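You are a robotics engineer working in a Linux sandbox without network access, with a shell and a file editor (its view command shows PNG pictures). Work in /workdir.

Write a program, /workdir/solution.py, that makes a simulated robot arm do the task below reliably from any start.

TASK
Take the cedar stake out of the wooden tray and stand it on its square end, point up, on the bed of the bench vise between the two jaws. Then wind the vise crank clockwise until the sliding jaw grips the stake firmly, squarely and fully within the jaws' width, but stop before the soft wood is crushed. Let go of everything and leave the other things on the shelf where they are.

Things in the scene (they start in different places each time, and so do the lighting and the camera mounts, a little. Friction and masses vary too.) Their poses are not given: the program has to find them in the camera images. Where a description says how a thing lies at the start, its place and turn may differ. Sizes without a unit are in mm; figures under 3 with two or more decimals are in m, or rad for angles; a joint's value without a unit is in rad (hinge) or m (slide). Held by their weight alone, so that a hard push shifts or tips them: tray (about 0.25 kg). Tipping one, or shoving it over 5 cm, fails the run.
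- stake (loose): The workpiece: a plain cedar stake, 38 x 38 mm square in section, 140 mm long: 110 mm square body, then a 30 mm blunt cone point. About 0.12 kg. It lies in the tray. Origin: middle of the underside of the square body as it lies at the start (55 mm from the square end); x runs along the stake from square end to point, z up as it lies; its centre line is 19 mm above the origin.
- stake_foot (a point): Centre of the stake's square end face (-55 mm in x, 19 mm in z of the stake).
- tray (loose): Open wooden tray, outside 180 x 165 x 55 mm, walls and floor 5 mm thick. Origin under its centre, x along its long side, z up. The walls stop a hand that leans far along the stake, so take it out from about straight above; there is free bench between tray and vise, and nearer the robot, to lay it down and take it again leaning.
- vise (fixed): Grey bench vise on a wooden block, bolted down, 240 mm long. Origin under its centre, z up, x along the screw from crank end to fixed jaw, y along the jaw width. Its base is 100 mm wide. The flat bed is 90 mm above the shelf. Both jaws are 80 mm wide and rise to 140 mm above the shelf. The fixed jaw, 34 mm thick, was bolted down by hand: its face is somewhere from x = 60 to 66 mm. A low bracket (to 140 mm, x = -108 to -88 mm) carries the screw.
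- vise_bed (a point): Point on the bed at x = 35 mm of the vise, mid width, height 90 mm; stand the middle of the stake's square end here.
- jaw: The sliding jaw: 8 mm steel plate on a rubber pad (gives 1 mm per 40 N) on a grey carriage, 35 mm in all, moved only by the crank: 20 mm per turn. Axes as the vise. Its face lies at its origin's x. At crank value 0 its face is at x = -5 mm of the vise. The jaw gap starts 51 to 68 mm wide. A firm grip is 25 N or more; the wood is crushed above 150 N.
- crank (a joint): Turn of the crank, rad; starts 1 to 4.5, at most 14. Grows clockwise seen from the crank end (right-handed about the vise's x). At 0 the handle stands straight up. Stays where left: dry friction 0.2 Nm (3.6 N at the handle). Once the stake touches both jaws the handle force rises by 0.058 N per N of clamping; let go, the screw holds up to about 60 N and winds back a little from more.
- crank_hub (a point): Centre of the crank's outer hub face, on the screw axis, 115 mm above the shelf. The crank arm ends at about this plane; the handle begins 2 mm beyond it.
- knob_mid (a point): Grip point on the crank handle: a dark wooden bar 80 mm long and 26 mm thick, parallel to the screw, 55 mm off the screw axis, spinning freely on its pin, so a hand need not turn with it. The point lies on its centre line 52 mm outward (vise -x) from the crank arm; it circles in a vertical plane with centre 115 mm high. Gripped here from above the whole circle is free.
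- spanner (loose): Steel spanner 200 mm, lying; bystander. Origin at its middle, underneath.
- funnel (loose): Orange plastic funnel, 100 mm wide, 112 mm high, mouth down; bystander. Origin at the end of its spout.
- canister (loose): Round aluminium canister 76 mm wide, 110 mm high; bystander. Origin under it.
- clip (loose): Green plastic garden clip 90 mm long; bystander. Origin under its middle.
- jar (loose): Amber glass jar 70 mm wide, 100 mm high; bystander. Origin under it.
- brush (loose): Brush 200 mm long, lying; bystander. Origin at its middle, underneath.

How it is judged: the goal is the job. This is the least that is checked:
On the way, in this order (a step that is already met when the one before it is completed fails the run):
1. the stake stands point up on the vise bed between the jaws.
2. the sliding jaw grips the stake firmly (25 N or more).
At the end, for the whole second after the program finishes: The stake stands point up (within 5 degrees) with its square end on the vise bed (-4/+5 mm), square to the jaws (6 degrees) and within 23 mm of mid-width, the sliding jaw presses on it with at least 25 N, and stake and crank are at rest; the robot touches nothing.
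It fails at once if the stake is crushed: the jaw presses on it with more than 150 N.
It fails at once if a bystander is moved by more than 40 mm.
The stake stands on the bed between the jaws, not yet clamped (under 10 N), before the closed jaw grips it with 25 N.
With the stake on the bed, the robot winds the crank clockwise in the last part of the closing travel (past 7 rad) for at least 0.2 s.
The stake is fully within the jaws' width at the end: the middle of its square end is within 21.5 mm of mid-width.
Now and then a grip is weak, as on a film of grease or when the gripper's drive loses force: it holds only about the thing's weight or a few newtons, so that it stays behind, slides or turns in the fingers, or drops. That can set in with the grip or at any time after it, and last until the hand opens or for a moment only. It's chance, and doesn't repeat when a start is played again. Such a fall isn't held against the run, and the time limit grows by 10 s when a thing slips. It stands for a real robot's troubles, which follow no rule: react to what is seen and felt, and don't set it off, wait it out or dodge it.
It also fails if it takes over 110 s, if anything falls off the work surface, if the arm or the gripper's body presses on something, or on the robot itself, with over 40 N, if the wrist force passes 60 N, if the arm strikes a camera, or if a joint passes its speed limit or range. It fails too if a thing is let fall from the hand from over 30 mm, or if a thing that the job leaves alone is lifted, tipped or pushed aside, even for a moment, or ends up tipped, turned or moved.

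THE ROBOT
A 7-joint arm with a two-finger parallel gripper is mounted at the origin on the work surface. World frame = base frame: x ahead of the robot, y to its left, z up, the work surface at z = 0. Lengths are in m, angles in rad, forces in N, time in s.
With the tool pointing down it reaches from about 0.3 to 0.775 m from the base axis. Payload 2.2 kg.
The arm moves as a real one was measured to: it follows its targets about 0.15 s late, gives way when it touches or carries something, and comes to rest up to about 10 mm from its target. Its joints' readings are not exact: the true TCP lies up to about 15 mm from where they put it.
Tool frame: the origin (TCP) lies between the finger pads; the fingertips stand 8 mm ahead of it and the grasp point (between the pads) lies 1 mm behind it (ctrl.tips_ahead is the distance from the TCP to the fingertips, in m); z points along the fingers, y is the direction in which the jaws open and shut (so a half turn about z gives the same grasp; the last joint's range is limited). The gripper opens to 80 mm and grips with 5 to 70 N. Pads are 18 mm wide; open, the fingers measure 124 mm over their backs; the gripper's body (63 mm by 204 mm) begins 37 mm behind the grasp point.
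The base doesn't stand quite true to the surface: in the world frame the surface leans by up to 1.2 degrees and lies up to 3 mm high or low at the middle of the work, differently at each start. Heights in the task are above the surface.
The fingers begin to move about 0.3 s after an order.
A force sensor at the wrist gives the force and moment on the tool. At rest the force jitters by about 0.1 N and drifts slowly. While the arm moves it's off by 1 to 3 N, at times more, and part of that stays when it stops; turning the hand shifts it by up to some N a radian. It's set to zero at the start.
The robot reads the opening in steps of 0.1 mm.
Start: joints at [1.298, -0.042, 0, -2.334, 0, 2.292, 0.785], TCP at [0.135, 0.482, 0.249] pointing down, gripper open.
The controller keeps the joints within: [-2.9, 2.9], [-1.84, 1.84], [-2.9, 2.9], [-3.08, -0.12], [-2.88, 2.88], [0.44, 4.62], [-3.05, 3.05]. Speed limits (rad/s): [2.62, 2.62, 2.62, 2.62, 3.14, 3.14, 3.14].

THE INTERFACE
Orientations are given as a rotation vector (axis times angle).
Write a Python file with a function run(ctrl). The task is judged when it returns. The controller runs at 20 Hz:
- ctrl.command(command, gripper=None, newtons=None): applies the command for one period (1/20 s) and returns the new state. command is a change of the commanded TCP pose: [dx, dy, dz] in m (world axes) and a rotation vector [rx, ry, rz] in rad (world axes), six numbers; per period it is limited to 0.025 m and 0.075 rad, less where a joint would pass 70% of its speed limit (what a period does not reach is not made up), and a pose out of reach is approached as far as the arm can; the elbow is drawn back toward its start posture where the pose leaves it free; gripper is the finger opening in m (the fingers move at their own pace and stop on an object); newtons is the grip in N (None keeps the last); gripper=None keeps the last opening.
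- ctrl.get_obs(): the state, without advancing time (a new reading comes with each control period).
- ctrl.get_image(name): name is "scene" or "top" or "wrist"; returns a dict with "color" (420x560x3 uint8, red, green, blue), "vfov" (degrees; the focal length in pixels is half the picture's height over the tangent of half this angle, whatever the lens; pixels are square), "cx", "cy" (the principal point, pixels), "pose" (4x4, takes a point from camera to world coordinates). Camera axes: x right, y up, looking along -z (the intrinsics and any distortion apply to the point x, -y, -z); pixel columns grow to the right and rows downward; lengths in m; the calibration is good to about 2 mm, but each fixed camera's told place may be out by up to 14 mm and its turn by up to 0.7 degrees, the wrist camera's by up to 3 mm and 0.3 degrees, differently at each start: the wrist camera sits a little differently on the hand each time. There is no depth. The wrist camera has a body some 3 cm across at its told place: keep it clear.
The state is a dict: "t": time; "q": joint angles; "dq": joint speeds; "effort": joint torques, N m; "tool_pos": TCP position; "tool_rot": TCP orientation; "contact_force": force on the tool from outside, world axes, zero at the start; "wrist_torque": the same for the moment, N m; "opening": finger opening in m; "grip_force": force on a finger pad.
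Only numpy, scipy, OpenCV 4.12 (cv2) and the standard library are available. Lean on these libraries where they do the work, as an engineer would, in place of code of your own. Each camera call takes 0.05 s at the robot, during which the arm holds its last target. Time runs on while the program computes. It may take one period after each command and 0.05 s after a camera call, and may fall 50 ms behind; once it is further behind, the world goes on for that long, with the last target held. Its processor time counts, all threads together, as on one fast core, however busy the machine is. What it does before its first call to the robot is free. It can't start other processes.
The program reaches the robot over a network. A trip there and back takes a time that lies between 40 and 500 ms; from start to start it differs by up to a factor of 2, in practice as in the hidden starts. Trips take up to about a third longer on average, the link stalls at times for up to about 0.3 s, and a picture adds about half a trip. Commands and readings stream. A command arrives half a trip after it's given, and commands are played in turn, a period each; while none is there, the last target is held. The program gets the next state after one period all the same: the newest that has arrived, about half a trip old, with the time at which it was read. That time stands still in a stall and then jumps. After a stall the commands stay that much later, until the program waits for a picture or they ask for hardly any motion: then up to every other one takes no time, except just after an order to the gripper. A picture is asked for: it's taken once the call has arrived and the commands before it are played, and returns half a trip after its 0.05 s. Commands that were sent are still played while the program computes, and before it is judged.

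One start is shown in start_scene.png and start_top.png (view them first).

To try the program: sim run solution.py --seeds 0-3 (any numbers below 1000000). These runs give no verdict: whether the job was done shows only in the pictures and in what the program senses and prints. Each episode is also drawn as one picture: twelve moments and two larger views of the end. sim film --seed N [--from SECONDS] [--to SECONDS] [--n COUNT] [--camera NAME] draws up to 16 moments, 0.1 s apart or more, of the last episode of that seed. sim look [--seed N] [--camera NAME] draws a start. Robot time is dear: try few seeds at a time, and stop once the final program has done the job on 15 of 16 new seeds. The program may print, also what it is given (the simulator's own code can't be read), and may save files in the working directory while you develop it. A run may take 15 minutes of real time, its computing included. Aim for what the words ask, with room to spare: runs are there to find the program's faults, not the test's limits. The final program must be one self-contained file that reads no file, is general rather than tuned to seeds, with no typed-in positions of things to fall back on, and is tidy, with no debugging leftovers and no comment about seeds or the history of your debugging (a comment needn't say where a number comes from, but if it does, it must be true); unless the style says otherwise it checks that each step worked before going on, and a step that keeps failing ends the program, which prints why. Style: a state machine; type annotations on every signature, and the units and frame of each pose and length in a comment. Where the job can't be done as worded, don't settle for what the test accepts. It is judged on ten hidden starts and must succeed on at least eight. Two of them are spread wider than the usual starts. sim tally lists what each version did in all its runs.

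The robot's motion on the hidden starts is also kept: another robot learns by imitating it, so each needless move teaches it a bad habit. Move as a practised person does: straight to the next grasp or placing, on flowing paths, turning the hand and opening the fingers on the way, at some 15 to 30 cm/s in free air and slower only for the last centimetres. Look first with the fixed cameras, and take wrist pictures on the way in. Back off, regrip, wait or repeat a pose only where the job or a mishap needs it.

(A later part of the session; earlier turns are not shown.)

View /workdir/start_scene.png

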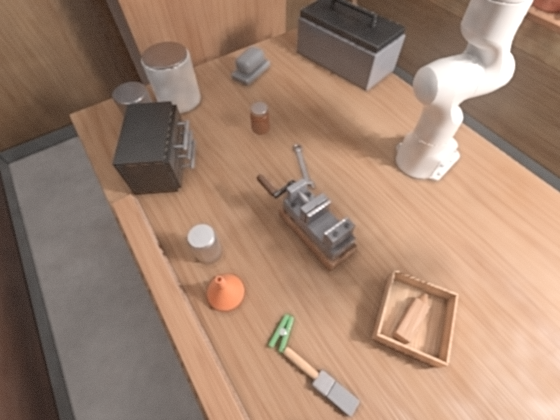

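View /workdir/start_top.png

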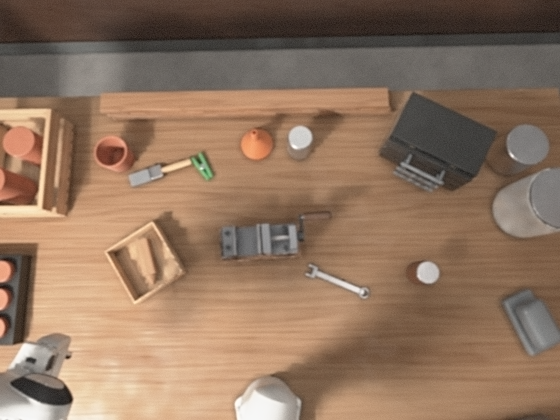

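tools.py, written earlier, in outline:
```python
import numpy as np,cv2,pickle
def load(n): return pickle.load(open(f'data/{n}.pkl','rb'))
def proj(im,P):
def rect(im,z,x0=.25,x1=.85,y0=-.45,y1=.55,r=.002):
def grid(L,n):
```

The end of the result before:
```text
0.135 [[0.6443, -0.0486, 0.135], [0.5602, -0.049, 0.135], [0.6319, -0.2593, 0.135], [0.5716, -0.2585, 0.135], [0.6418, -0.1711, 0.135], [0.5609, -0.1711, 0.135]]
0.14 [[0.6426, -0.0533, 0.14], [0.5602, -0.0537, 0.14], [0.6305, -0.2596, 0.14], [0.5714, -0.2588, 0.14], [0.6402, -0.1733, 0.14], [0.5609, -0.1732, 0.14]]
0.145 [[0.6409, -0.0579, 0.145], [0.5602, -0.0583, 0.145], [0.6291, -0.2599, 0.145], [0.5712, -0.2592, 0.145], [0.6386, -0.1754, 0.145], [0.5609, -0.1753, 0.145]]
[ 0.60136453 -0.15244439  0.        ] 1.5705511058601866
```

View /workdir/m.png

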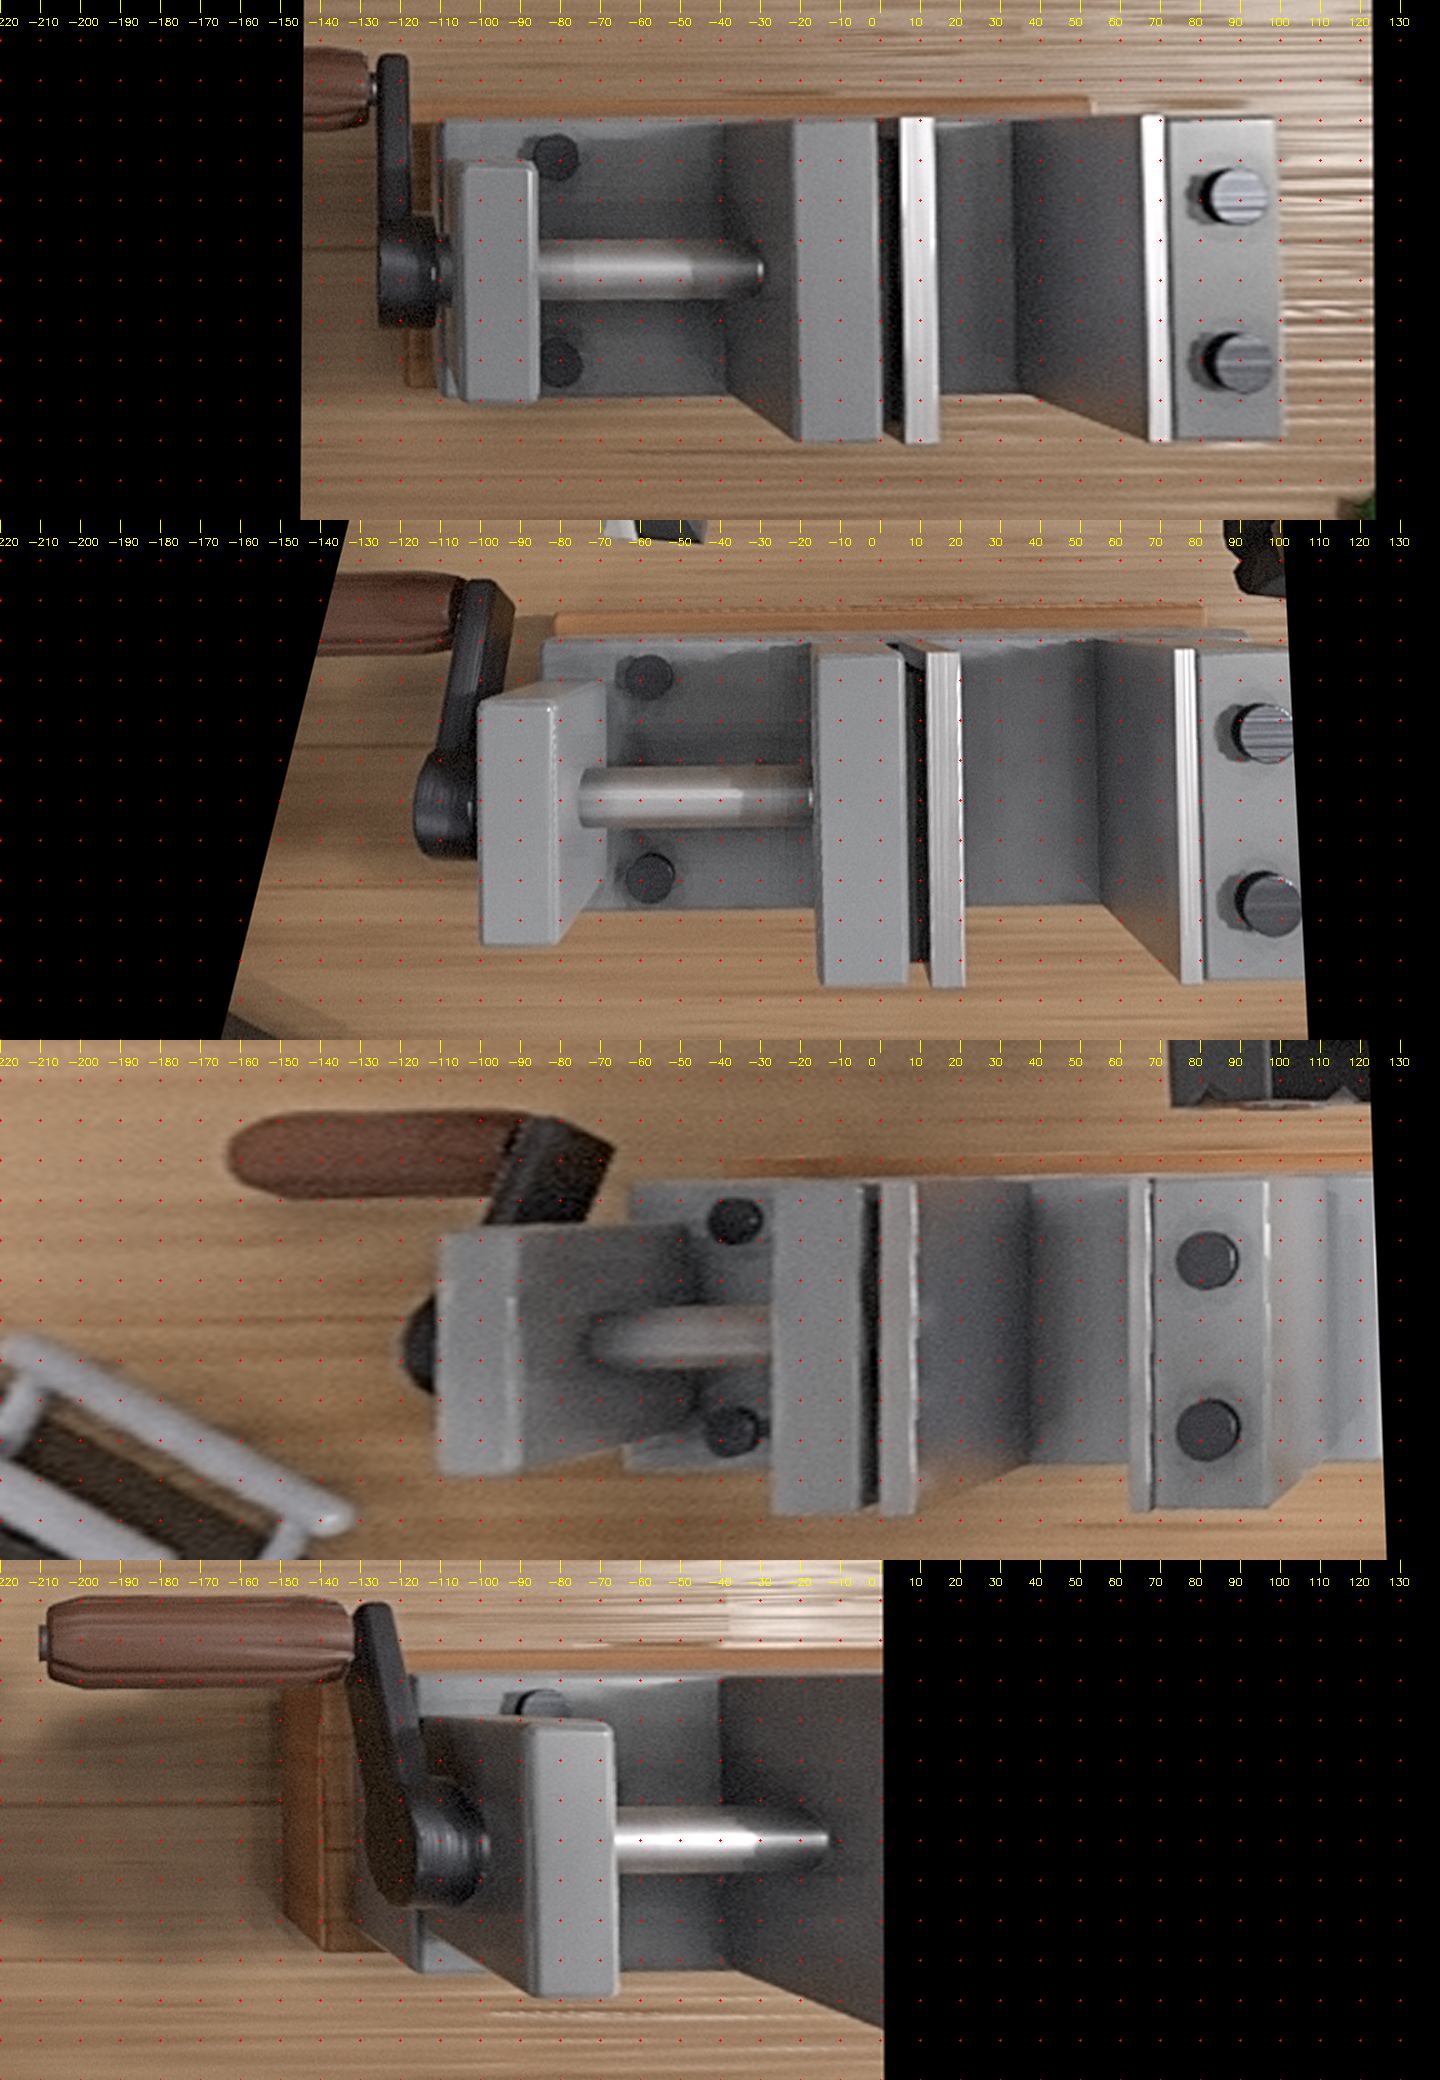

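```bash
cd /workdir; mkdir -p src; cat > src/a_head.py <<'E'
"""Stand the cedar stake in the bench vise and clamp it.

Units are metres, radians, newtons and seconds unless a comment says otherwise.
Frames: "world" is the robot base; "tool" is the TCP (z along the fingers, x toward the wrist
camera); "vise", "tray" and "stake" are as the task gives them, except that the stake frame has
its origin on the centre line. A pose is a 4x4 matrix from the thing's frame to the world unless
a comment names other frames.
"""
from __future__ import annotations

from dataclasses import dataclass
from enum import Enum, auto
from typing import Any, Callable, Sequence

import cv2
import numpy as np
from scipy.interpolate import CubicSpline, PchipInterpolator
from scipy.ndimage import gaussian_filter1d, maximum_filter1d
from scipy.spatial.transform import Rotation

cv2.setNumThreads(1)
Array = np.ndarray

# Stake, in m along its own x axis.
STAKE_SIDE = 0.038
STAKE_FOOT, STAKE_SHOULDER, STAKE_TIP = -0.055, 0.055, 0.085
# Tray: outer half sizes, wall height and thickness, m.
TRAY_HALF = np.array([0.090, 0.0825])
TRAY_HEIGHT, TRAY_WALL = 0.055, 0.005
# Vise, in m in the vise frame.
BED_X, BED_Z, JAW_TOP, JAW_HALF_WIDTH = 0.035, 0.090, 0.140, 0.040
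JAW_AT_ZERO = -0.005
SCREW_Z, CRANK_RADIUS, HUB_X = 0.115, 0.055, -0.126
KNOB_X, KNOB_THICKNESS = HUB_X - 0.052, 0.026
LEAD = 0.020 / (2 * np.pi)  # jaw travel per crank turn, m/rad


# ---------------------------------------------------------------------------------------------
# Geometry
# ---------------------------------------------------------------------------------------------

def pose_of(p: Sequence[float]) -> Array:
    """Pose from x, y, z (m) and yaw, pitch, roll (rad, about z, the new y, the new x)."""
    (cz, cy, cx), (sz, sy, sx) = np.cos(p[3:6]), np.sin(p[3:6])
    return np.array([[cz * cy, cz * sy * sx - sz * cx, cz * sy * cx + sz * sx, p[0]],
                     [sz * cy, sz * sy * sx + cz * cx, sz * sy * cx - cz * sx, p[1]],
                     [-sy, cy * sx, cy * cx, p[2]],
                     [0.0, 0.0, 0.0, 1.0]])


def shift(x: float, y: float, z: float) -> Array:
    """Pure translation, m."""
    return pose_of([x, y, z, 0.0, 0.0, 0.0])


def apply(pose: Array, points: Any) -> Array:
    """Take points (m) from a pose's own frame to its parent frame."""
    return np.asarray(points) @ pose[:3, :3].T + pose[:3, 3]


def wrap(angle: float) -> float:
    """The same angle within +-pi."""
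    return (angle + np.pi) % (2 * np.pi) - np.pi


def knob_point(crank: float, x: float = KNOB_X) -> Array:
    """Point on the handle's centre line, m, vise frame."""
    return np.array([x, -CRANK_RADIUS * np.sin(crank), SCREW_Z + CRANK_RADIUS * np.cos(crank)])

E
cat > src/b_vision.py <<'E'

# ---------------------------------------------------------------------------------------------
# Models: every part is a convex solid with eight corners, of which some edges are looked for
# ---------------------------------------------------------------------------------------------

CORNER_BITS = np.array([[i >> 2 & 1, i >> 1 & 1, i & 1] for i in range(8)])
EDGE_ENDS = np.array([(i, i | bit) for bit in (4, 2, 1) for i in range(8) if not i & bit])
FACE_CORNERS = np.array([[0, 1, 2], [4, 5, 6], [0, 1, 4], [2, 3, 6], [0, 2, 4], [1, 3, 5]])
ALL_EDGES, NO_EDGES = np.ones(12, bool), np.zeros(12, bool)
X_EDGES, Z_EDGES = np.arange(12) < 4, np.arange(12) >= 8
TOP_EDGES = CORNER_BITS[EDGE_ENDS, 2].all(axis=1)
FAR_EDGES = CORNER_BITS[EDGE_ENDS, 0].any(axis=1)

Parts = tuple[Array, Array]              # corners (n, 8, 3) in m, world; edges used (n, 12)
Model = Callable[[Array, Array], Parts]  # parameters and camera position (m, world) to parts


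def box(x0: float, x1: float, y0: float, y1: float, z0: float, z1: float) -> Array:
    """Corners of an axis-aligned box, m."""
    return np.where(CORNER_BITS, [x1, y1, z1], [x0, y0, z0])


def rod(x0: float, x1: float, y: float, z: float, radius: float, eye: Array) -> Array:
    """A round bar along x, as the flat strip that has its outline when seen from the eye (m)."""
    corners = box(x0, x1, -radius, radius, -1e-4, 1e-4)
    return apply(pose_of([0.0, y, z, 0.0, 0.0, np.arctan2(y - eye[1], eye[2] - z)]), corners)


def join(*groups: Parts) -> Parts:
    """Several groups of parts as one."""
    return np.concatenate([g[0] for g in groups]), np.concatenate([g[1] for g in groups])


def blank(parts: Parts) -> Parts:
    """The same parts as mere obstacles to the view."""
    return parts[0], np.zeros_like(parts[1])


def _stake_corners() -> Array:
    """Body and point, m, stake frame."""
    half = STAKE_SIDE / 2
    point = box(STAKE_SHOULDER, STAKE_TIP, -1.0, 1.0, -1.0, 1.0)
    point[:4, 1:] *= POINT_BASE
    point[4:, 1:] *= POINT_TIP
    return np.array([box(STAKE_FOOT, STAKE_SHOULDER, -half, half, -half, half), point])


POINT_BASE, POINT_TIP = 0.018, 0.004  # half widths of the stake's point, m
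STAKE_CORNERS = _stake_corners()


def stake_parts(pose: Array) -> Parts:
    """The stake at a pose."""
    return apply(pose, STAKE_CORNERS), np.array([ALL_EDGES, FAR_EDGES])


def tray_parts(pose: Array) -> Parts:
    """The tray's four walls at a pose."""
    (a, b), t, h = TRAY_HALF, TRAY_WALL, TRAY_HEIGHT
    walls = [box(-a, a, -b, t - b, t, h), box(-a, a, b - t, b, t, h),
             box(-a, t - a, -b, b, t, h), box(a - t, a, -b, b, t, h)]
    along_x, along_y = X_EDGES & TOP_EDGES, ~X_EDGES & TOP_EDGES
    return apply(pose, walls), np.array([along_x, along_x, along_y, along_y])


def body_parts(p: Array, eye: Array) -> Parts:
    """The vise without its crank. p: its pose (6), crank (rad), fixed jaw face x (m, vise)."""
    pose = pose_of(p)
    eye = (eye - pose[:3, 3]) @ pose[:3, :3]
    jaw, fixed, w = JAW_AT_ZERO + LEAD * p[6], p[7], JAW_HALF_WIDTH
    parts = [
        (box(-G['bx'], G['bx2'], -G['by'], G['by'], G['bz'], BED_Z), TOP_EDGES),
        (box(fixed, fixed + 0.034, -w, w, BED_Z, JAW_TOP), TOP_EDGES | Z_EDGES),
        (box(jaw - 0.008, jaw, -w, w, BED_Z, JAW_TOP), TOP_EDGES | Z_EDGES),
        (box(jaw - 0.035, jaw - G['car'], -w, w, BED_Z, JAW_TOP), TOP_EDGES | Z_EDGES),
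        (box(-0.108, -0.088, -G['bry'], G['bry'], BED_Z, JAW_TOP), TOP_EDGES | Z_EDGES),
        (rod(-0.088, jaw - 0.035, 0.0, SCREW_Z, G['sr'], eye), X_EDGES & TOP_EDGES),
    ]
    return apply(pose, [c for c, _ in parts]), np.array([e for _, e in parts])


def crank_parts(p: Array, eye: Array) -> Parts:
    """The crank arm and its handle; parameters as for body_parts."""
    pose = pose_of(p)
    eye = (eye - pose[:3, 3]) @ pose[:3, :3]
    _, y, z = knob_point(p[6])
    arm = apply(pose_of([0.0, 0.0, SCREW_Z, 0.0, 0.0, p[6]]),
                box(G['ax0'], G['ax1'], -G['aw'], G['aw'], 0.012, G['al']))
    handle = rod(HUB_X - 0.075, HUB_X - 0.009, y, z, G['hr'], eye)
    return apply(pose, [arm, handle]), np.array([Z_EDGES, X_EDGES & TOP_EDGES])

G = dict(bx=.115, bx2=.115, by=.042, bz=.07, car=.014, bry=.03, sr=.008, ax0=-.126, ax1=-.118, aw=.009, al=.062, hr=.013)

def vise_parts(p: Array, eye: Array) -> Parts:
    """The whole vise; parameters as for body_parts."""
    return join(body_parts(p, eye), crank_parts(p, eye))


def finger_parts(tool: Array, opening: float) -> Parts:
    """The two fingers of a hand at a pose, as obstacles to the view."""
    finger = box(-0.011, 0.011, opening / 2 - 0.001, opening / 2 + 0.017, -0.040, 0.009)
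    finger[[2, 6], 1] += 0.012
    return apply(tool, [finger, finger * [1, -1, 1]]), np.array([NO_EDGES, NO_EDGES])


# ---------------------------------------------------------------------------------------------
# Fitting models to the edges in a picture
# ---------------------------------------------------------------------------------------------

class View:
    """A picture with its camera; channels are log brightness, log red/green, log green/blue."""

    def __init__(self, image: dict[str, Any]) -> None:
        self.pose: Array = np.asarray(image["pose"])  # camera to world
        self.eye: Array = self.pose[:3, 3]            # m, world
        self.height, self.width = image["color"].shape[:2]
        self.focal = self.height / 2 / np.tan(np.radians(image["vfov"]) / 2)  # pixels
        self.centre = np.array([image["cx"], image["cy"]])                    # pixels
        mix = np.float32([[0.33, 0.34, 0.33], [3.0, -3.0, 0.0], [0.0, 3.0, -3.0]])
        self.channels: Array = cv2.transform(np.log(image["color"].astype(np.float32) + 20), mix)

    def project(self, points: Array) -> Array:
        """Pixel column and row of points (m, world)."""
        local = (points - self.eye) @ self.pose[:3, :3]
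        depth = np.maximum(-local[..., 2:], 1e-3)
        return self.centre + self.focal * local[..., :2] * [1, -1] / depth

    def contains(self, pixels: Array) -> Array:
        """Which pixels lie inside the picture."""
        return ((pixels > 2) & (pixels < [self.width - 3, self.height - 3])).all(axis=-1)

    def sample(self, pixels: Array) -> Array:
        """Channel values on a two-dimensional array of pixels."""
        return cv2.remap(self.channels, pixels.astype(np.float32), None, cv2.INTER_LINEAR,
                         borderMode=cv2.BORDER_REPLICATE)


def hidden(points: Array, corners: Array, eye: Array) -> Array:
    """Which points have one of the solids between them and the eye (all m, world)."""
    a, b, c = np.moveaxis(corners[:, FACE_CORNERS], 2, 0)
    normals = np.cross(b - a, c - a)
    normals /= np.linalg.norm(normals, axis=-1, keepdims=True)
    normals *= np.sign(((a - corners.mean(axis=1, keepdims=True)) * normals).sum(-1))[..., None]
    room = ((a - eye) * normals).sum(-1) - 5e-5
    rate = np.einsum("nk,pfk->npf", points - eye, normals) + 1e-12
    crossing = room / rate
    enters = np.where(rate < 0, crossing, 0.0).max(axis=-1)
    leaves = np.where(rate > 0, crossing, 1.0).min(axis=-1)
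    return (enters < np.minimum(leaves, 1.0)).any(axis=-1)


class Edges:
    """A model's visible edges cut into short pieces, with the edge strength across each."""

    def __init__(self, view: View, parts: Parts, reach: int) -> None:
        corners, used = parts
        part, edge = np.nonzero(used)
        ends = part[:, None] * 8 + EDGE_ENDS[edge]
        flat = corners.reshape(-1, 3)
        span = np.diff(view.project(flat[ends]), axis=1)[:, 0]
        length = np.linalg.norm(span, axis=1) + 1e-9
        piece = np.clip(0.008 * view.focal / np.linalg.norm(flat.mean(0) - view.eye), 6, 16)
        count = np.minimum(np.round(length / piece), 24).astype(int)
        index = np.repeat(np.arange(len(count)), count)
        share = (np.arange(len(index)) - (np.cumsum(count) - count)[index] + 0.5) / count[index]
        self.view, self.reach = view, reach
        self.ends, self.share = ends[index], share[:, None]
        points = self._points(corners)
        pixels = view.project(points)
        seen = view.contains(pixels) & ~hidden(points, corners, view.eye)
        self.ends, self.share, self.pixels = self.ends[seen], self.share[seen], pixels[seen]
        self.part = part[index[seen]]
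        along = (span / length[:, None])[index[seen]]
        self.normal = along[:, ::-1] * [1, -1]
        self.strength = np.zeros((len(along), 2 * reach + 1), np.float32)
        if len(along):
            across = self.pixels[:, None] + np.arange(-reach - 1, reach + 2)[:, None] * self.normal[:, None]
            profile = sum(view.sample(across + k * piece * along[:, None])
                          for k in (-0.4, -0.2, 0.0, 0.2, 0.4)) / 5
            step = np.linalg.norm(profile[:, 2:] - profile[:, :-2], axis=-1)
            self.strength = step / (step + 0.25)

    def _points(self, corners: Array) -> Array:
        """Middles of the pieces on a model with these corners, m, world."""
        flat = corners.reshape(-1, 3)
        return flat[self.ends[:, 0]] * (1 - self.share) + flat[self.ends[:, 1]] * self.share

    def jacobian(self, model: Model, p: Array, sigma: Array) -> Array:
        """Pixels that each piece moves across itself for one sigma of each parameter."""
        result = np.zeros((len(self.pixels), len(p)))
        for k in np.nonzero(sigma)[0]:
            moved = p.copy()
            moved[k] += 0.01 * sigma[k]
            pixels = self.view.project(self._points(model(moved, self.view.eye)[0]))
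            result[:, k] = 100 * ((pixels - self.pixels) * self.normal).sum(axis=1)
        return result

    def peaks(self, expected: Array, spread: float) -> tuple[Array, Array]:
        """Offset (pixels) and strength of the likeliest edge near the expected offset."""
        s = self.strength
        is_peak = (s[:, 1:-1] >= s[:, :-2]) & (s[:, 1:-1] > s[:, 2:])
        offsets = np.arange(1 - self.reach, self.reach)
        merit = is_peak * s[:, 1:-1] * np.exp(-0.5 * ((offsets - expected[:, None]) / spread) ** 2)
        rows, best = np.arange(len(s)), merit.argmax(axis=1)
        left, mid, right = (s[rows, best + k] for k in range(3))
        fraction = np.clip(0.5 * (left - right) / (left - 2 * mid + right - 1e-9), -0.5, 0.5)
        return offsets[best] + fraction, merit[rows, best]

    def score(self) -> float:
        """How much stronger the edges are on the model's lines than beside them, 0 to 1."""
        if len(self.pixels) < 4:
            return 0.0
        on_line = self.strength[:, self.reach - 1:self.reach + 2].max(axis=1)
        return float((on_line - np.median(self.strength, axis=1)).mean())


@dataclass
class Fit:
    """Fitted parameters and the support that the picture gives them (0 to 1)."""
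    p: Array
    score: float


def support(view: View, parts: Parts) -> float:
    """Support that a picture gives to parts where they stand, 0 to 1."""
    return Edges(view, parts, 8).score()


def search(view: View, model: Model, start: Array, sigma: Array) -> Array:
    """Look within some 2.5 sigma of the start for the parameters that put most lines on edges."""
    edges = Edges(view, model(start, view.eye), 70)
    if len(edges.pixels) < 4:
        return start
    jacobian = edges.jacobian(model, start, sigma).astype(np.float32)
    rows = np.arange(len(jacobian)) * edges.strength.shape[1]
    size = float(np.sqrt((jacobian ** 2).sum(axis=1).mean()))  # pixels for one sigma
    rng = np.random.default_rng(0)
    trials = 1.2 * rng.standard_normal((2000, len(start)), np.float32)
    for scale in (0.25, 0.15, 0.08, 0.04):
        width = max(scale * size, 0.8)
        field = gaussian_filter1d(maximum_filter1d(edges.strength, 1 + 2 * int(0.5 * width)), 0.6 * width)
        columns = np.clip(np.einsum("tk,nk->tn", trials, jacobian) + edges.reach + 0.5, 0, 2 * edges.reach)
        merit = field.ravel()[columns.astype(np.int32) + rows].mean(axis=1)
        merit -= 0.002 * (trials[:, sigma > 0] ** 2).sum(axis=1)
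        best = trials[np.argsort(-merit)[:30]]
        trials = np.repeat(best, 25, axis=0)
        trials += 1.5 * scale * rng.standard_normal(trials.shape, np.float32)
        trials[::25] = best
    return start + best[0] * sigma


def refine(view: View, model: Model, start: Array, prior: Array, sigma: Array) -> Fit:
    """Robust least squares of the model's lines onto the nearest edges, with a Gaussian prior."""
    p = start.copy()
    for spreads in ((3.0, 3.0, 2.5, 2.0), (2.0, 1.5, 1.5, 1.2)):
        edges = Edges(view, model(p, view.eye), 10)
        if len(edges.pixels) < 4:
            return Fit(p, 0.0)
        jacobian = edges.jacobian(model, p, sigma)
        to_prior = (prior - p) / np.where(sigma > 0, sigma, np.inf)
        step = np.zeros(len(p))
        for spread in spreads:
            offset, weight = edges.peaks(jacobian @ step, spread)
            weighted = jacobian.T * weight / (1 + ((offset - jacobian @ step) / spread) ** 2)
            step = np.linalg.solve(weighted @ jacobian + np.eye(len(p)), weighted @ offset + to_prior)
        p = p + step * sigma
    return Fit(p, support(view, model(p, view.eye)))


def fit(view: View, model: Model, prior: Array, sigma: Sequence[float]) -> Fit:
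    """Search around the prior, then refine. A parameter with sigma 0 is held."""
    spread = np.asarray(sigma, float)
    return refine(view, model, search(view, model, prior, spread), prior, spread)

E
cat > vt.py <<'E'
import time
from tools import *
exec(open('src/a_head.py').read().replace('from __future__ import annotations','')+open('src/b_vision.py').read())
np.set_printoptions(precision=4,suppress=True,linewidth=200)
def draw(im,parts,k=2,col=(0,255,0),base=None):
    v=View(im);e=Edges(v,parts,3)
    o=cv2.resize(im['color'][...,::-1],None,fx=k,fy=k,interpolation=cv2.INTER_CUBIC) if base is None else base
    for p,n in zip(e.pixels,e.normal):
        t=n[::-1]*[1,-1]*1.5
        cv2.line(o,tuple((((p-t+.5)*k-.5)*16).astype(int)),tuple((((p+t+.5)*k-.5)*16).astype(int)),col,1,cv2.LINE_AA,4)
    return o
E
cat > t1.py <<'E'
from vt import *
D=load('e_24');I=[i for _,i in D['im']];O=[];P=[]
for k in (3,6,7,8,9,10,11,5):
    v=View(I[k]);t=time.process_time()
    r=fit(v,vise_parts,np.array([.601,-.152,0,1.57,0,0,4.3,.064]),[.01,.01,.005,.02,.01,.01,.1,.002]);print(k,r,time.process_time()-t)
    O.append(draw(I[k],vise_parts(r.p,v.eye)));P.append((v,r.p))
cv2.imwrite('m.png',grid(O[:6],2))
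keys=list(G)
for v,p in P[:7]:
    def m(q,eye):
        G.update(zip(keys,q[8:]));return vise_parts(q,eye)
    g0=dict(G);q=np.r_[p,list(G.values())];r=fit(v,m,q,np.r_[[.001]*3,[.005]*3,.03,.001,[.002]*len(keys)]);G.update(g0)
    print({k:round(x*1e3,1) for k,x in zip(keys,r.p[8:].tolist())},r.p[6:8],r.score)
E
python3 t1.py
```

View /workdir/m.png

```text
3 Fit(p=array([ 0.6096, -0.1447,  0.0097,  1.5882, -0.0077, -0.0257,  4.3293,  0.0653]), score=0.3469713628292084) 0.02393519899999985
6 Fit(p=array([ 0.6027, -0.1514,  0.0053,  1.5795,  0.0063, -0.0155,  4.404 ,  0.0606]), score=0.319876104593277) 0.020410866999999833
7 Fit(p=array([ 0.6049, -0.1486,  0.0045,  1.5815,  0.0057, -0.0152,  4.325 ,  0.061 ]), score=0.3985615372657776) 0.016082866000000084
8 Fit(p=array([ 0.6009, -0.1476,  0.0014,  1.5776, -0.0056, -0.0079,  4.2956,  0.064 ]), score=0.30434751510620117) 0.015980515999999945
9 Fit(p=array([ 0.5988, -0.1493, -0.0016,  1.5731,  0.0117, -0.0116,  4.2588,  0.0602]), score=0.31901779770851135) 0.019609337999999976
10 Fit(p=array([ 0.6039, -0.1424,  0.0075,  1.5877,  0.0012,  0.001 ,  4.349 ,  0.0654]), score=0.3195589482784271) 0.021125897999999976
11 Fit(p=array([ 0.6022, -0.1424,  0.0036,  1.5756, -0.0045, -0.0003,  4.2575,  0.064 ]), score=0.27525144815444946) 0.01515091600000007
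5 Fit(p=array([ 0.6064, -0.1433,  0.0067,  1.5952, -0.0039, -0.0201,  4.3163,  0.064 ]), score=0.2817595601081848) 0.016897396000000064
{'bx': 116.4, 'bx2': 115.0, 'by': 41.7, 'bz': 70.0, 'car': 12.4, 'bry': 29.9, 'sr': 8.1, 'ax0': -127.1, 'ax1': -118.7, 'aw': 9.2, 'al': 62.0, 'hr': 12.4} [4.3178 0.0654] 0.34450969099998474
{'bx': 116.3, 'bx2': 115.0, 'by': 41.4, 'bz': 70.0, 'car': 13.6, 'bry': 29.4, 'sr': 8.1, 'ax0': -127.3, 'ax1': -118.4, 'aw': 9.0, 'al': 62.0, 'hr': 14.4} [4.4045 0.0605] 0.3295013904571533
{'bx': 115.0, 'bx2': 115.0, 'by': 41.7, 'bz': 70.0, 'car': 13.6, 'bry': 30.0, 'sr': 8.1, 'ax0': -126.0, 'ax1': -118.0, 'aw': 9.0, 'al': 62.0, 'hr': 13.0} [4.3241 0.0609] 0.39316409826278687
{'bx': 115.4, 'bx2': 115.0, 'by': 42.0, 'bz': 70.0, 'car': 14.0, 'bry': 29.9, 'sr': 8.4, 'ax0': -127.0, 'ax1': -119.8, 'aw': 11.2, 'al': 62.0, 'hr': 12.7} [4.2957 0.064 ] 0.31695830821990967
{'bx': 114.7, 'bx2': 115.0, 'by': 42.5, 'bz': 70.0, 'car': 13.7, 'bry': 29.7, 'sr': 7.6, 'ax0': -126.7, 'ax1': -119.6, 'aw': 9.5, 'al': 62.0, 'hr': 12.7} [4.2698 0.06  ] 0.32140153646469116
{'bx': 117.9, 'bx2': 114.8, 'by': 42.3, 'bz': 70.0, 'car': 13.1, 'bry': 28.9, 'sr': 8.0, 'ax0': -127.0, 'ax1': -118.5, 'aw': 9.5, 'al': 62.0, 'hr': 11.2} [4.3291 0.0657] 0.326202392578125
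{'bx': 110.5, 'bx2': 115.0, 'by': 42.3, 'bz': 70.0, 'car': 14.0, 'bry': 29.8, 'sr': 8.2, 'ax0': -128.3, 'ax1': -119.0, 'aw': 9.1, 'al': 62.0, 'hr': 12.7} [4.2748 0.064 ] 0.28113454580307007
```

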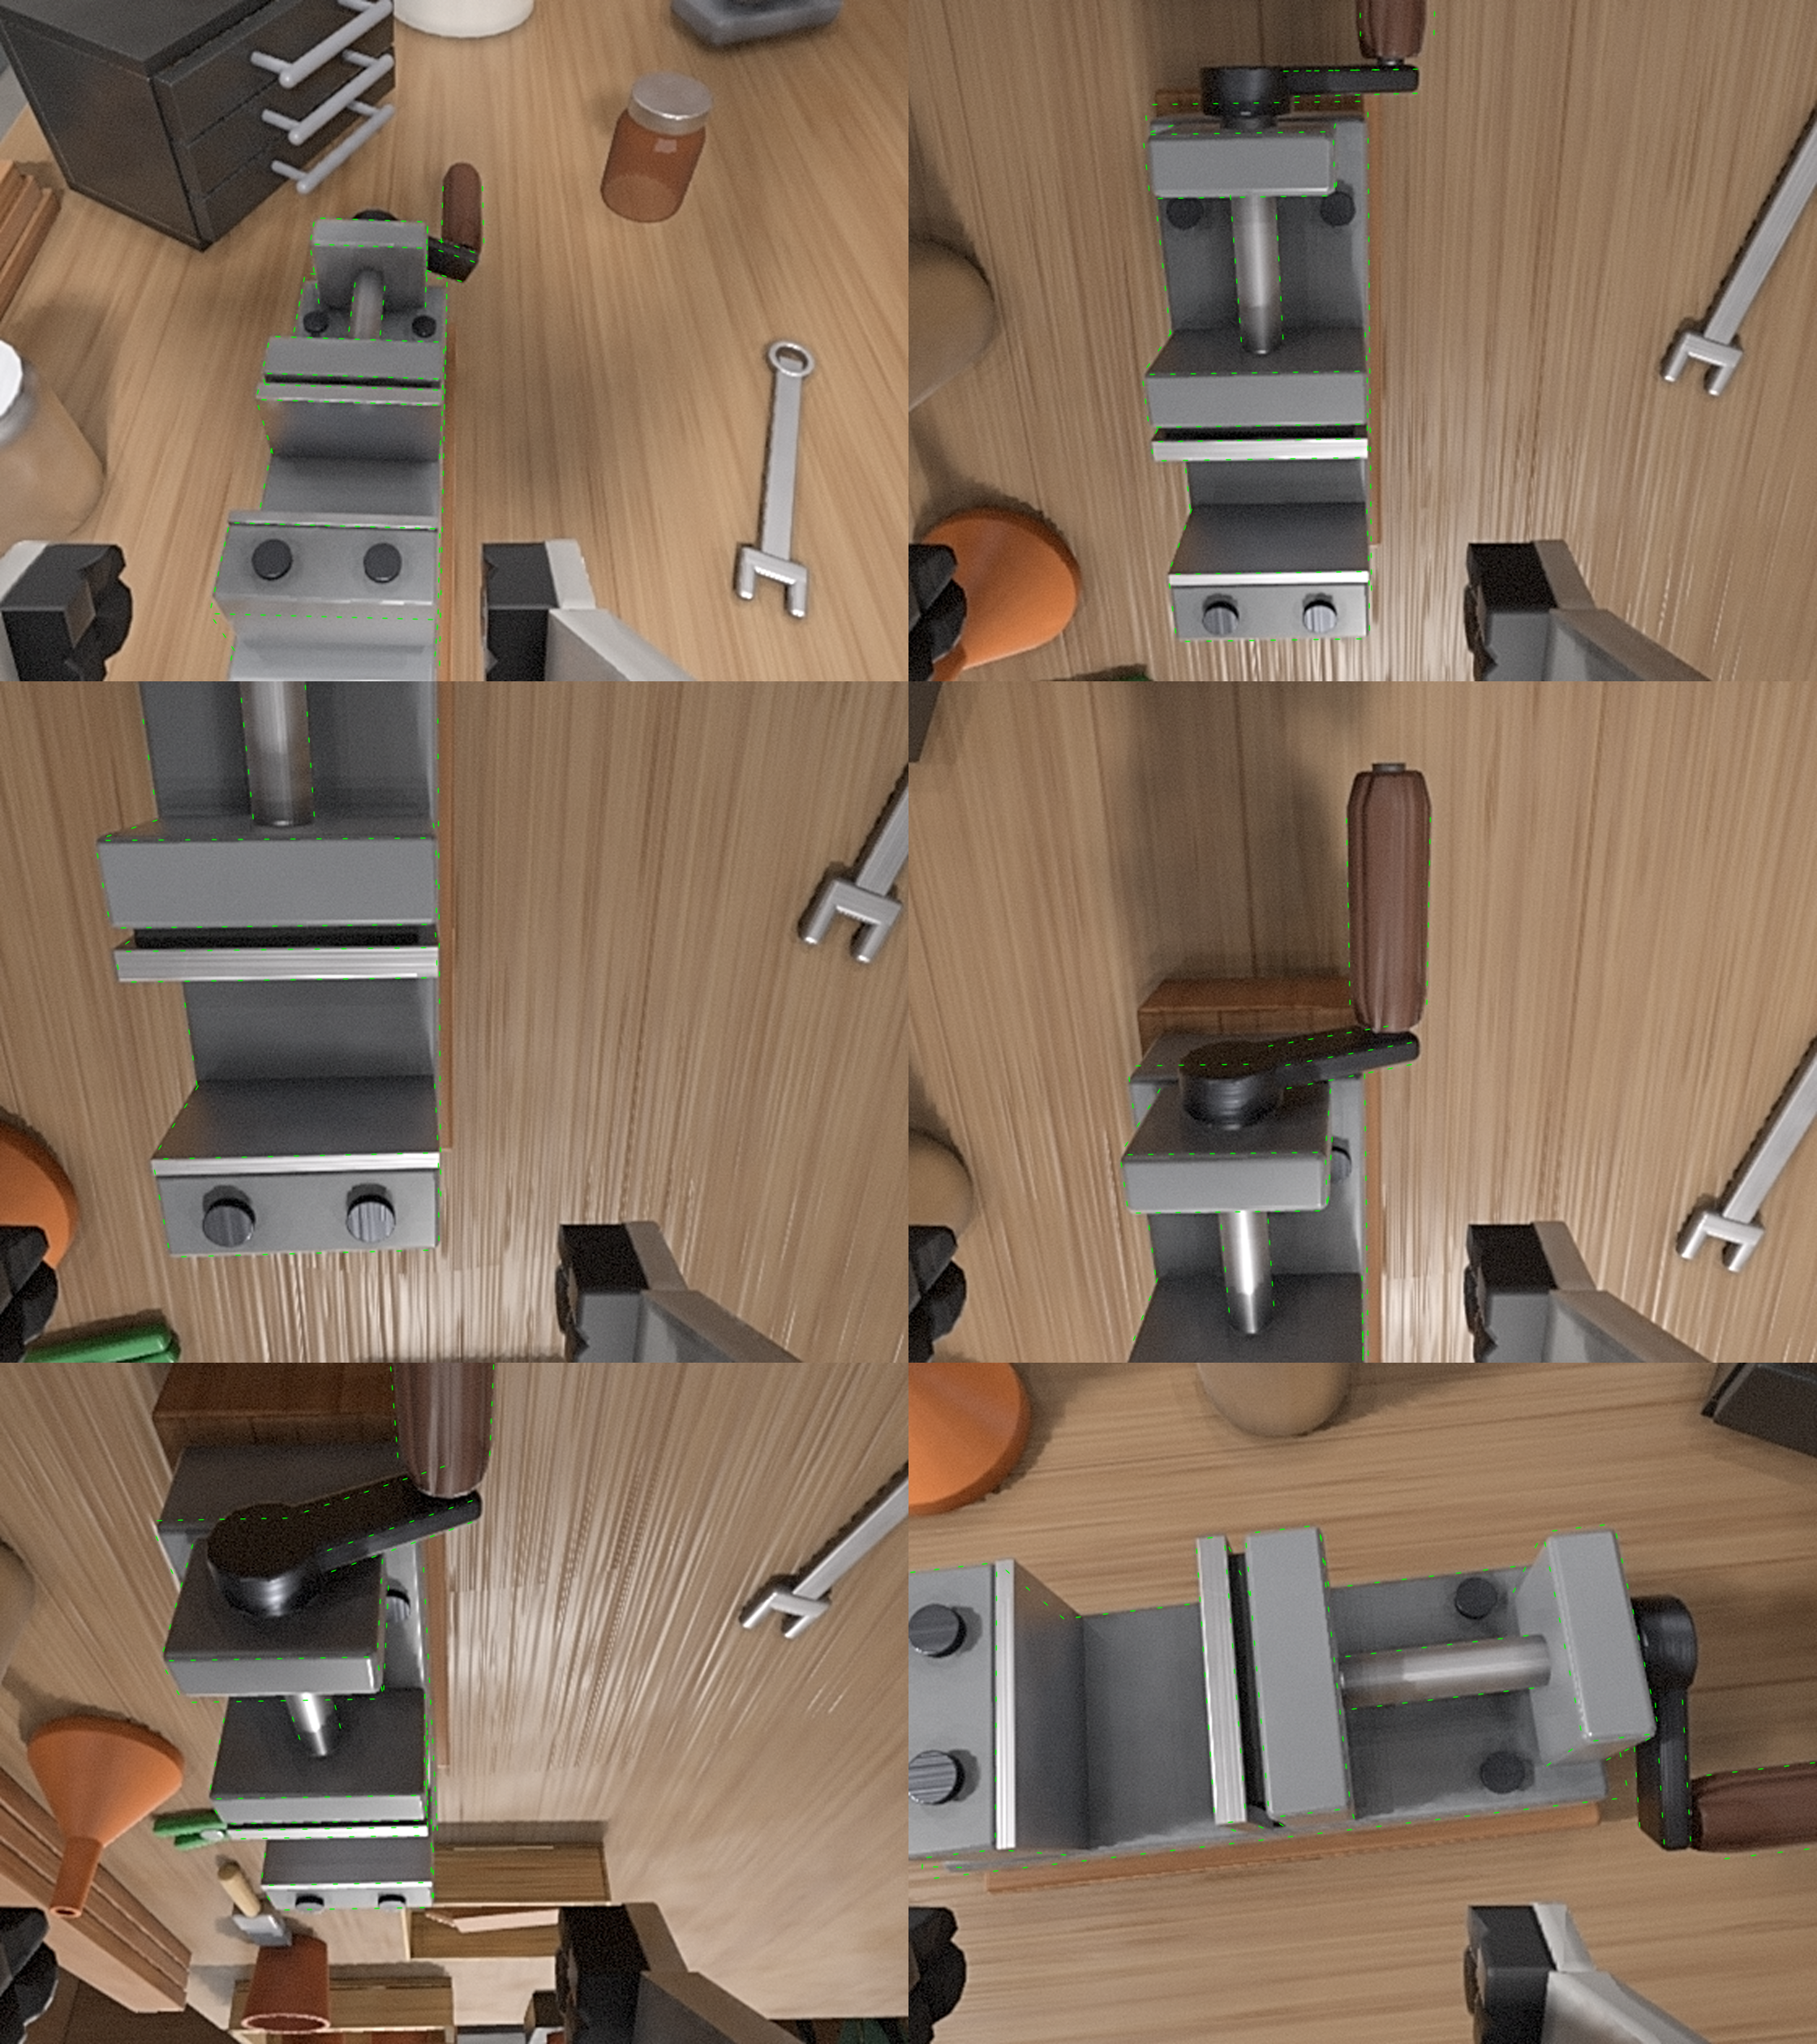

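```bash
cd /workdir; python3 - <<'E'
s=open('src/b_vision.py').read()
s=s.replace("""        (box(fixed, fixed + 0.034, -w, w, BED_Z, JAW_TOP), TOP_EDGES | Z_EDGES),
""","""        (box(fixed, fixed + G['fp'], -w, w, BED_Z, JAW_TOP), TOP_EDGES | Z_EDGES),
        (box(fixed + G['fp'], fixed + G['fb'], -G['fw'], G['fw'], BED_Z, G['fz']), (TOP_EDGES | Z_EDGES) & FAR_EDGES),
""").replace("box(jaw - 0.035, jaw - G['car'], -w, w, BED_Z, JAW_TOP)","box(jaw - G['cb'], jaw - G['car'], -G['cw'], G['cw'], BED_Z, G['cz'])").replace("box(-0.108, -0.088, -G['bry'], G['bry'], BED_Z, JAW_TOP)","box(G['b0'], G['b1'], -G['bry'], G['bry'], BED_Z, G['brz'])").replace("G = dict(","G = dict(fp=.006,fb=.034,fw=.04,fz=.14,cb=.035,cw=.04,cz=.14,b0=-.108,b1=-.088,brz=.14,")
open('src/b_vision.py','w').write(s)
E
cat > t2.py <<'E'
from vt import *
D=load('e_24');I=[i for _,i in D['im']];K=(3,6,7,8,9,10,11,5);V=[View(I[k]) for k in K]
P=[fit(v,vise_parts,np.array([.603,-.148,0.004,1.58,0,-.01,4.3,.0608]),[.005,.005,.005,.02,.01,.01,.03,.0005]).p for v in V]
keys=list(G);g=np.r_[4.31,.0608,list(G.values())];g0=g.copy();sg=np.r_[.1,.002,[.001]*len(keys)]
sp=np.r_[[.01]*3,[.02]*3]
for it in range(8):
    n=6*len(V)+len(g);H=np.eye(n)*1.;b=np.zeros(n);b[-len(g):]=(g0-g)/sg;rs=[]
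    for i,v in enumerate(V):
        def m(q,eye):
            G.update(zip(keys,q[8:]));return vise_parts(q,eye)
        q=np.r_[P[i][:6],g];e=Edges(v,m(q,v.eye),10);J=e.jacobian(m,q,np.r_[sp,sg]);s=3 if it<4 else 2
        off,w=e.peaks(np.zeros(len(J)),s);w=w/(1+(off/s)**2);ix=np.r_[6*i+np.arange(6),6*len(V)+np.arange(len(g))]
        H[np.ix_(ix,ix)]+=(J.T*w)@J;b[ix]+=(J.T*w)@off;rs.append(np.sqrt((w*off**2).sum()/w.sum()))
    d=np.linalg.solve(H,b);g=g+d[-len(g):]*sg
    for i in range(len(V)):P[i][:6]+=d[6*i:6*i+6]*sp
print(np.array(rs),g[:2],{k:round(x*1e3,1) for k,x in zip(keys,g[2:].tolist())});print(np.array(P)[:,:6])
G.update(zip(keys,g[2:]))
cv2.imwrite('m.png',grid([draw(I[k],vise_parts(np.r_[P[i][:6],g[:2]],V[i].eye),3)[:,200:1100] for i,k in enumerate(K[:4])],2))
E
python3 t2.py
```

View /workdir/m.png

```text
[0.5283 0.4848 0.4133 0.5632 0.687  0.6365 0.5725 0.6439] [4.2733 0.06  ] {'fp': 5.1, 'fb': 33.5, 'fw': 39.8, 'fz': 139.8, 'cb': 33.8, 'cw': 39.8, 'cz': 139.6, 'b0': -107.4, 'b1': -87.9, 'brz': 138.1, 'bx': 115.8, 'bx2': 115.0, 'by': 41.4, 'bz': 70.0, 'car': 13.1, 'bry': 29.6, 'sr': 8.0, 'ax0': -126.1, 'ax1': -118.6, 'aw': 9.2, 'al': 62.0, 'hr': 12.5}
[[ 0.6098 -0.1438  0.0129  1.587  -0.002  -0.0321]
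 [ 0.6031 -0.1512  0.0062  1.5778  0.0035 -0.0207]
 [ 0.6049 -0.1487  0.0071  1.5816 -0.0008 -0.0197]
 [ 0.601  -0.1486  0.0056  1.5774 -0.0096 -0.0126]
 [ 0.5999 -0.1502 -0.0011  1.5717  0.0121 -0.02  ]
 [ 0.6042 -0.1431  0.0092  1.5853  0.0046 -0.0052]
 [ 0.6    -0.1402  0.0094  1.5872 -0.0278  0.0055]
 [ 0.6059 -0.1398  0.0113  1.594  -0.004  -0.021 ]]
```

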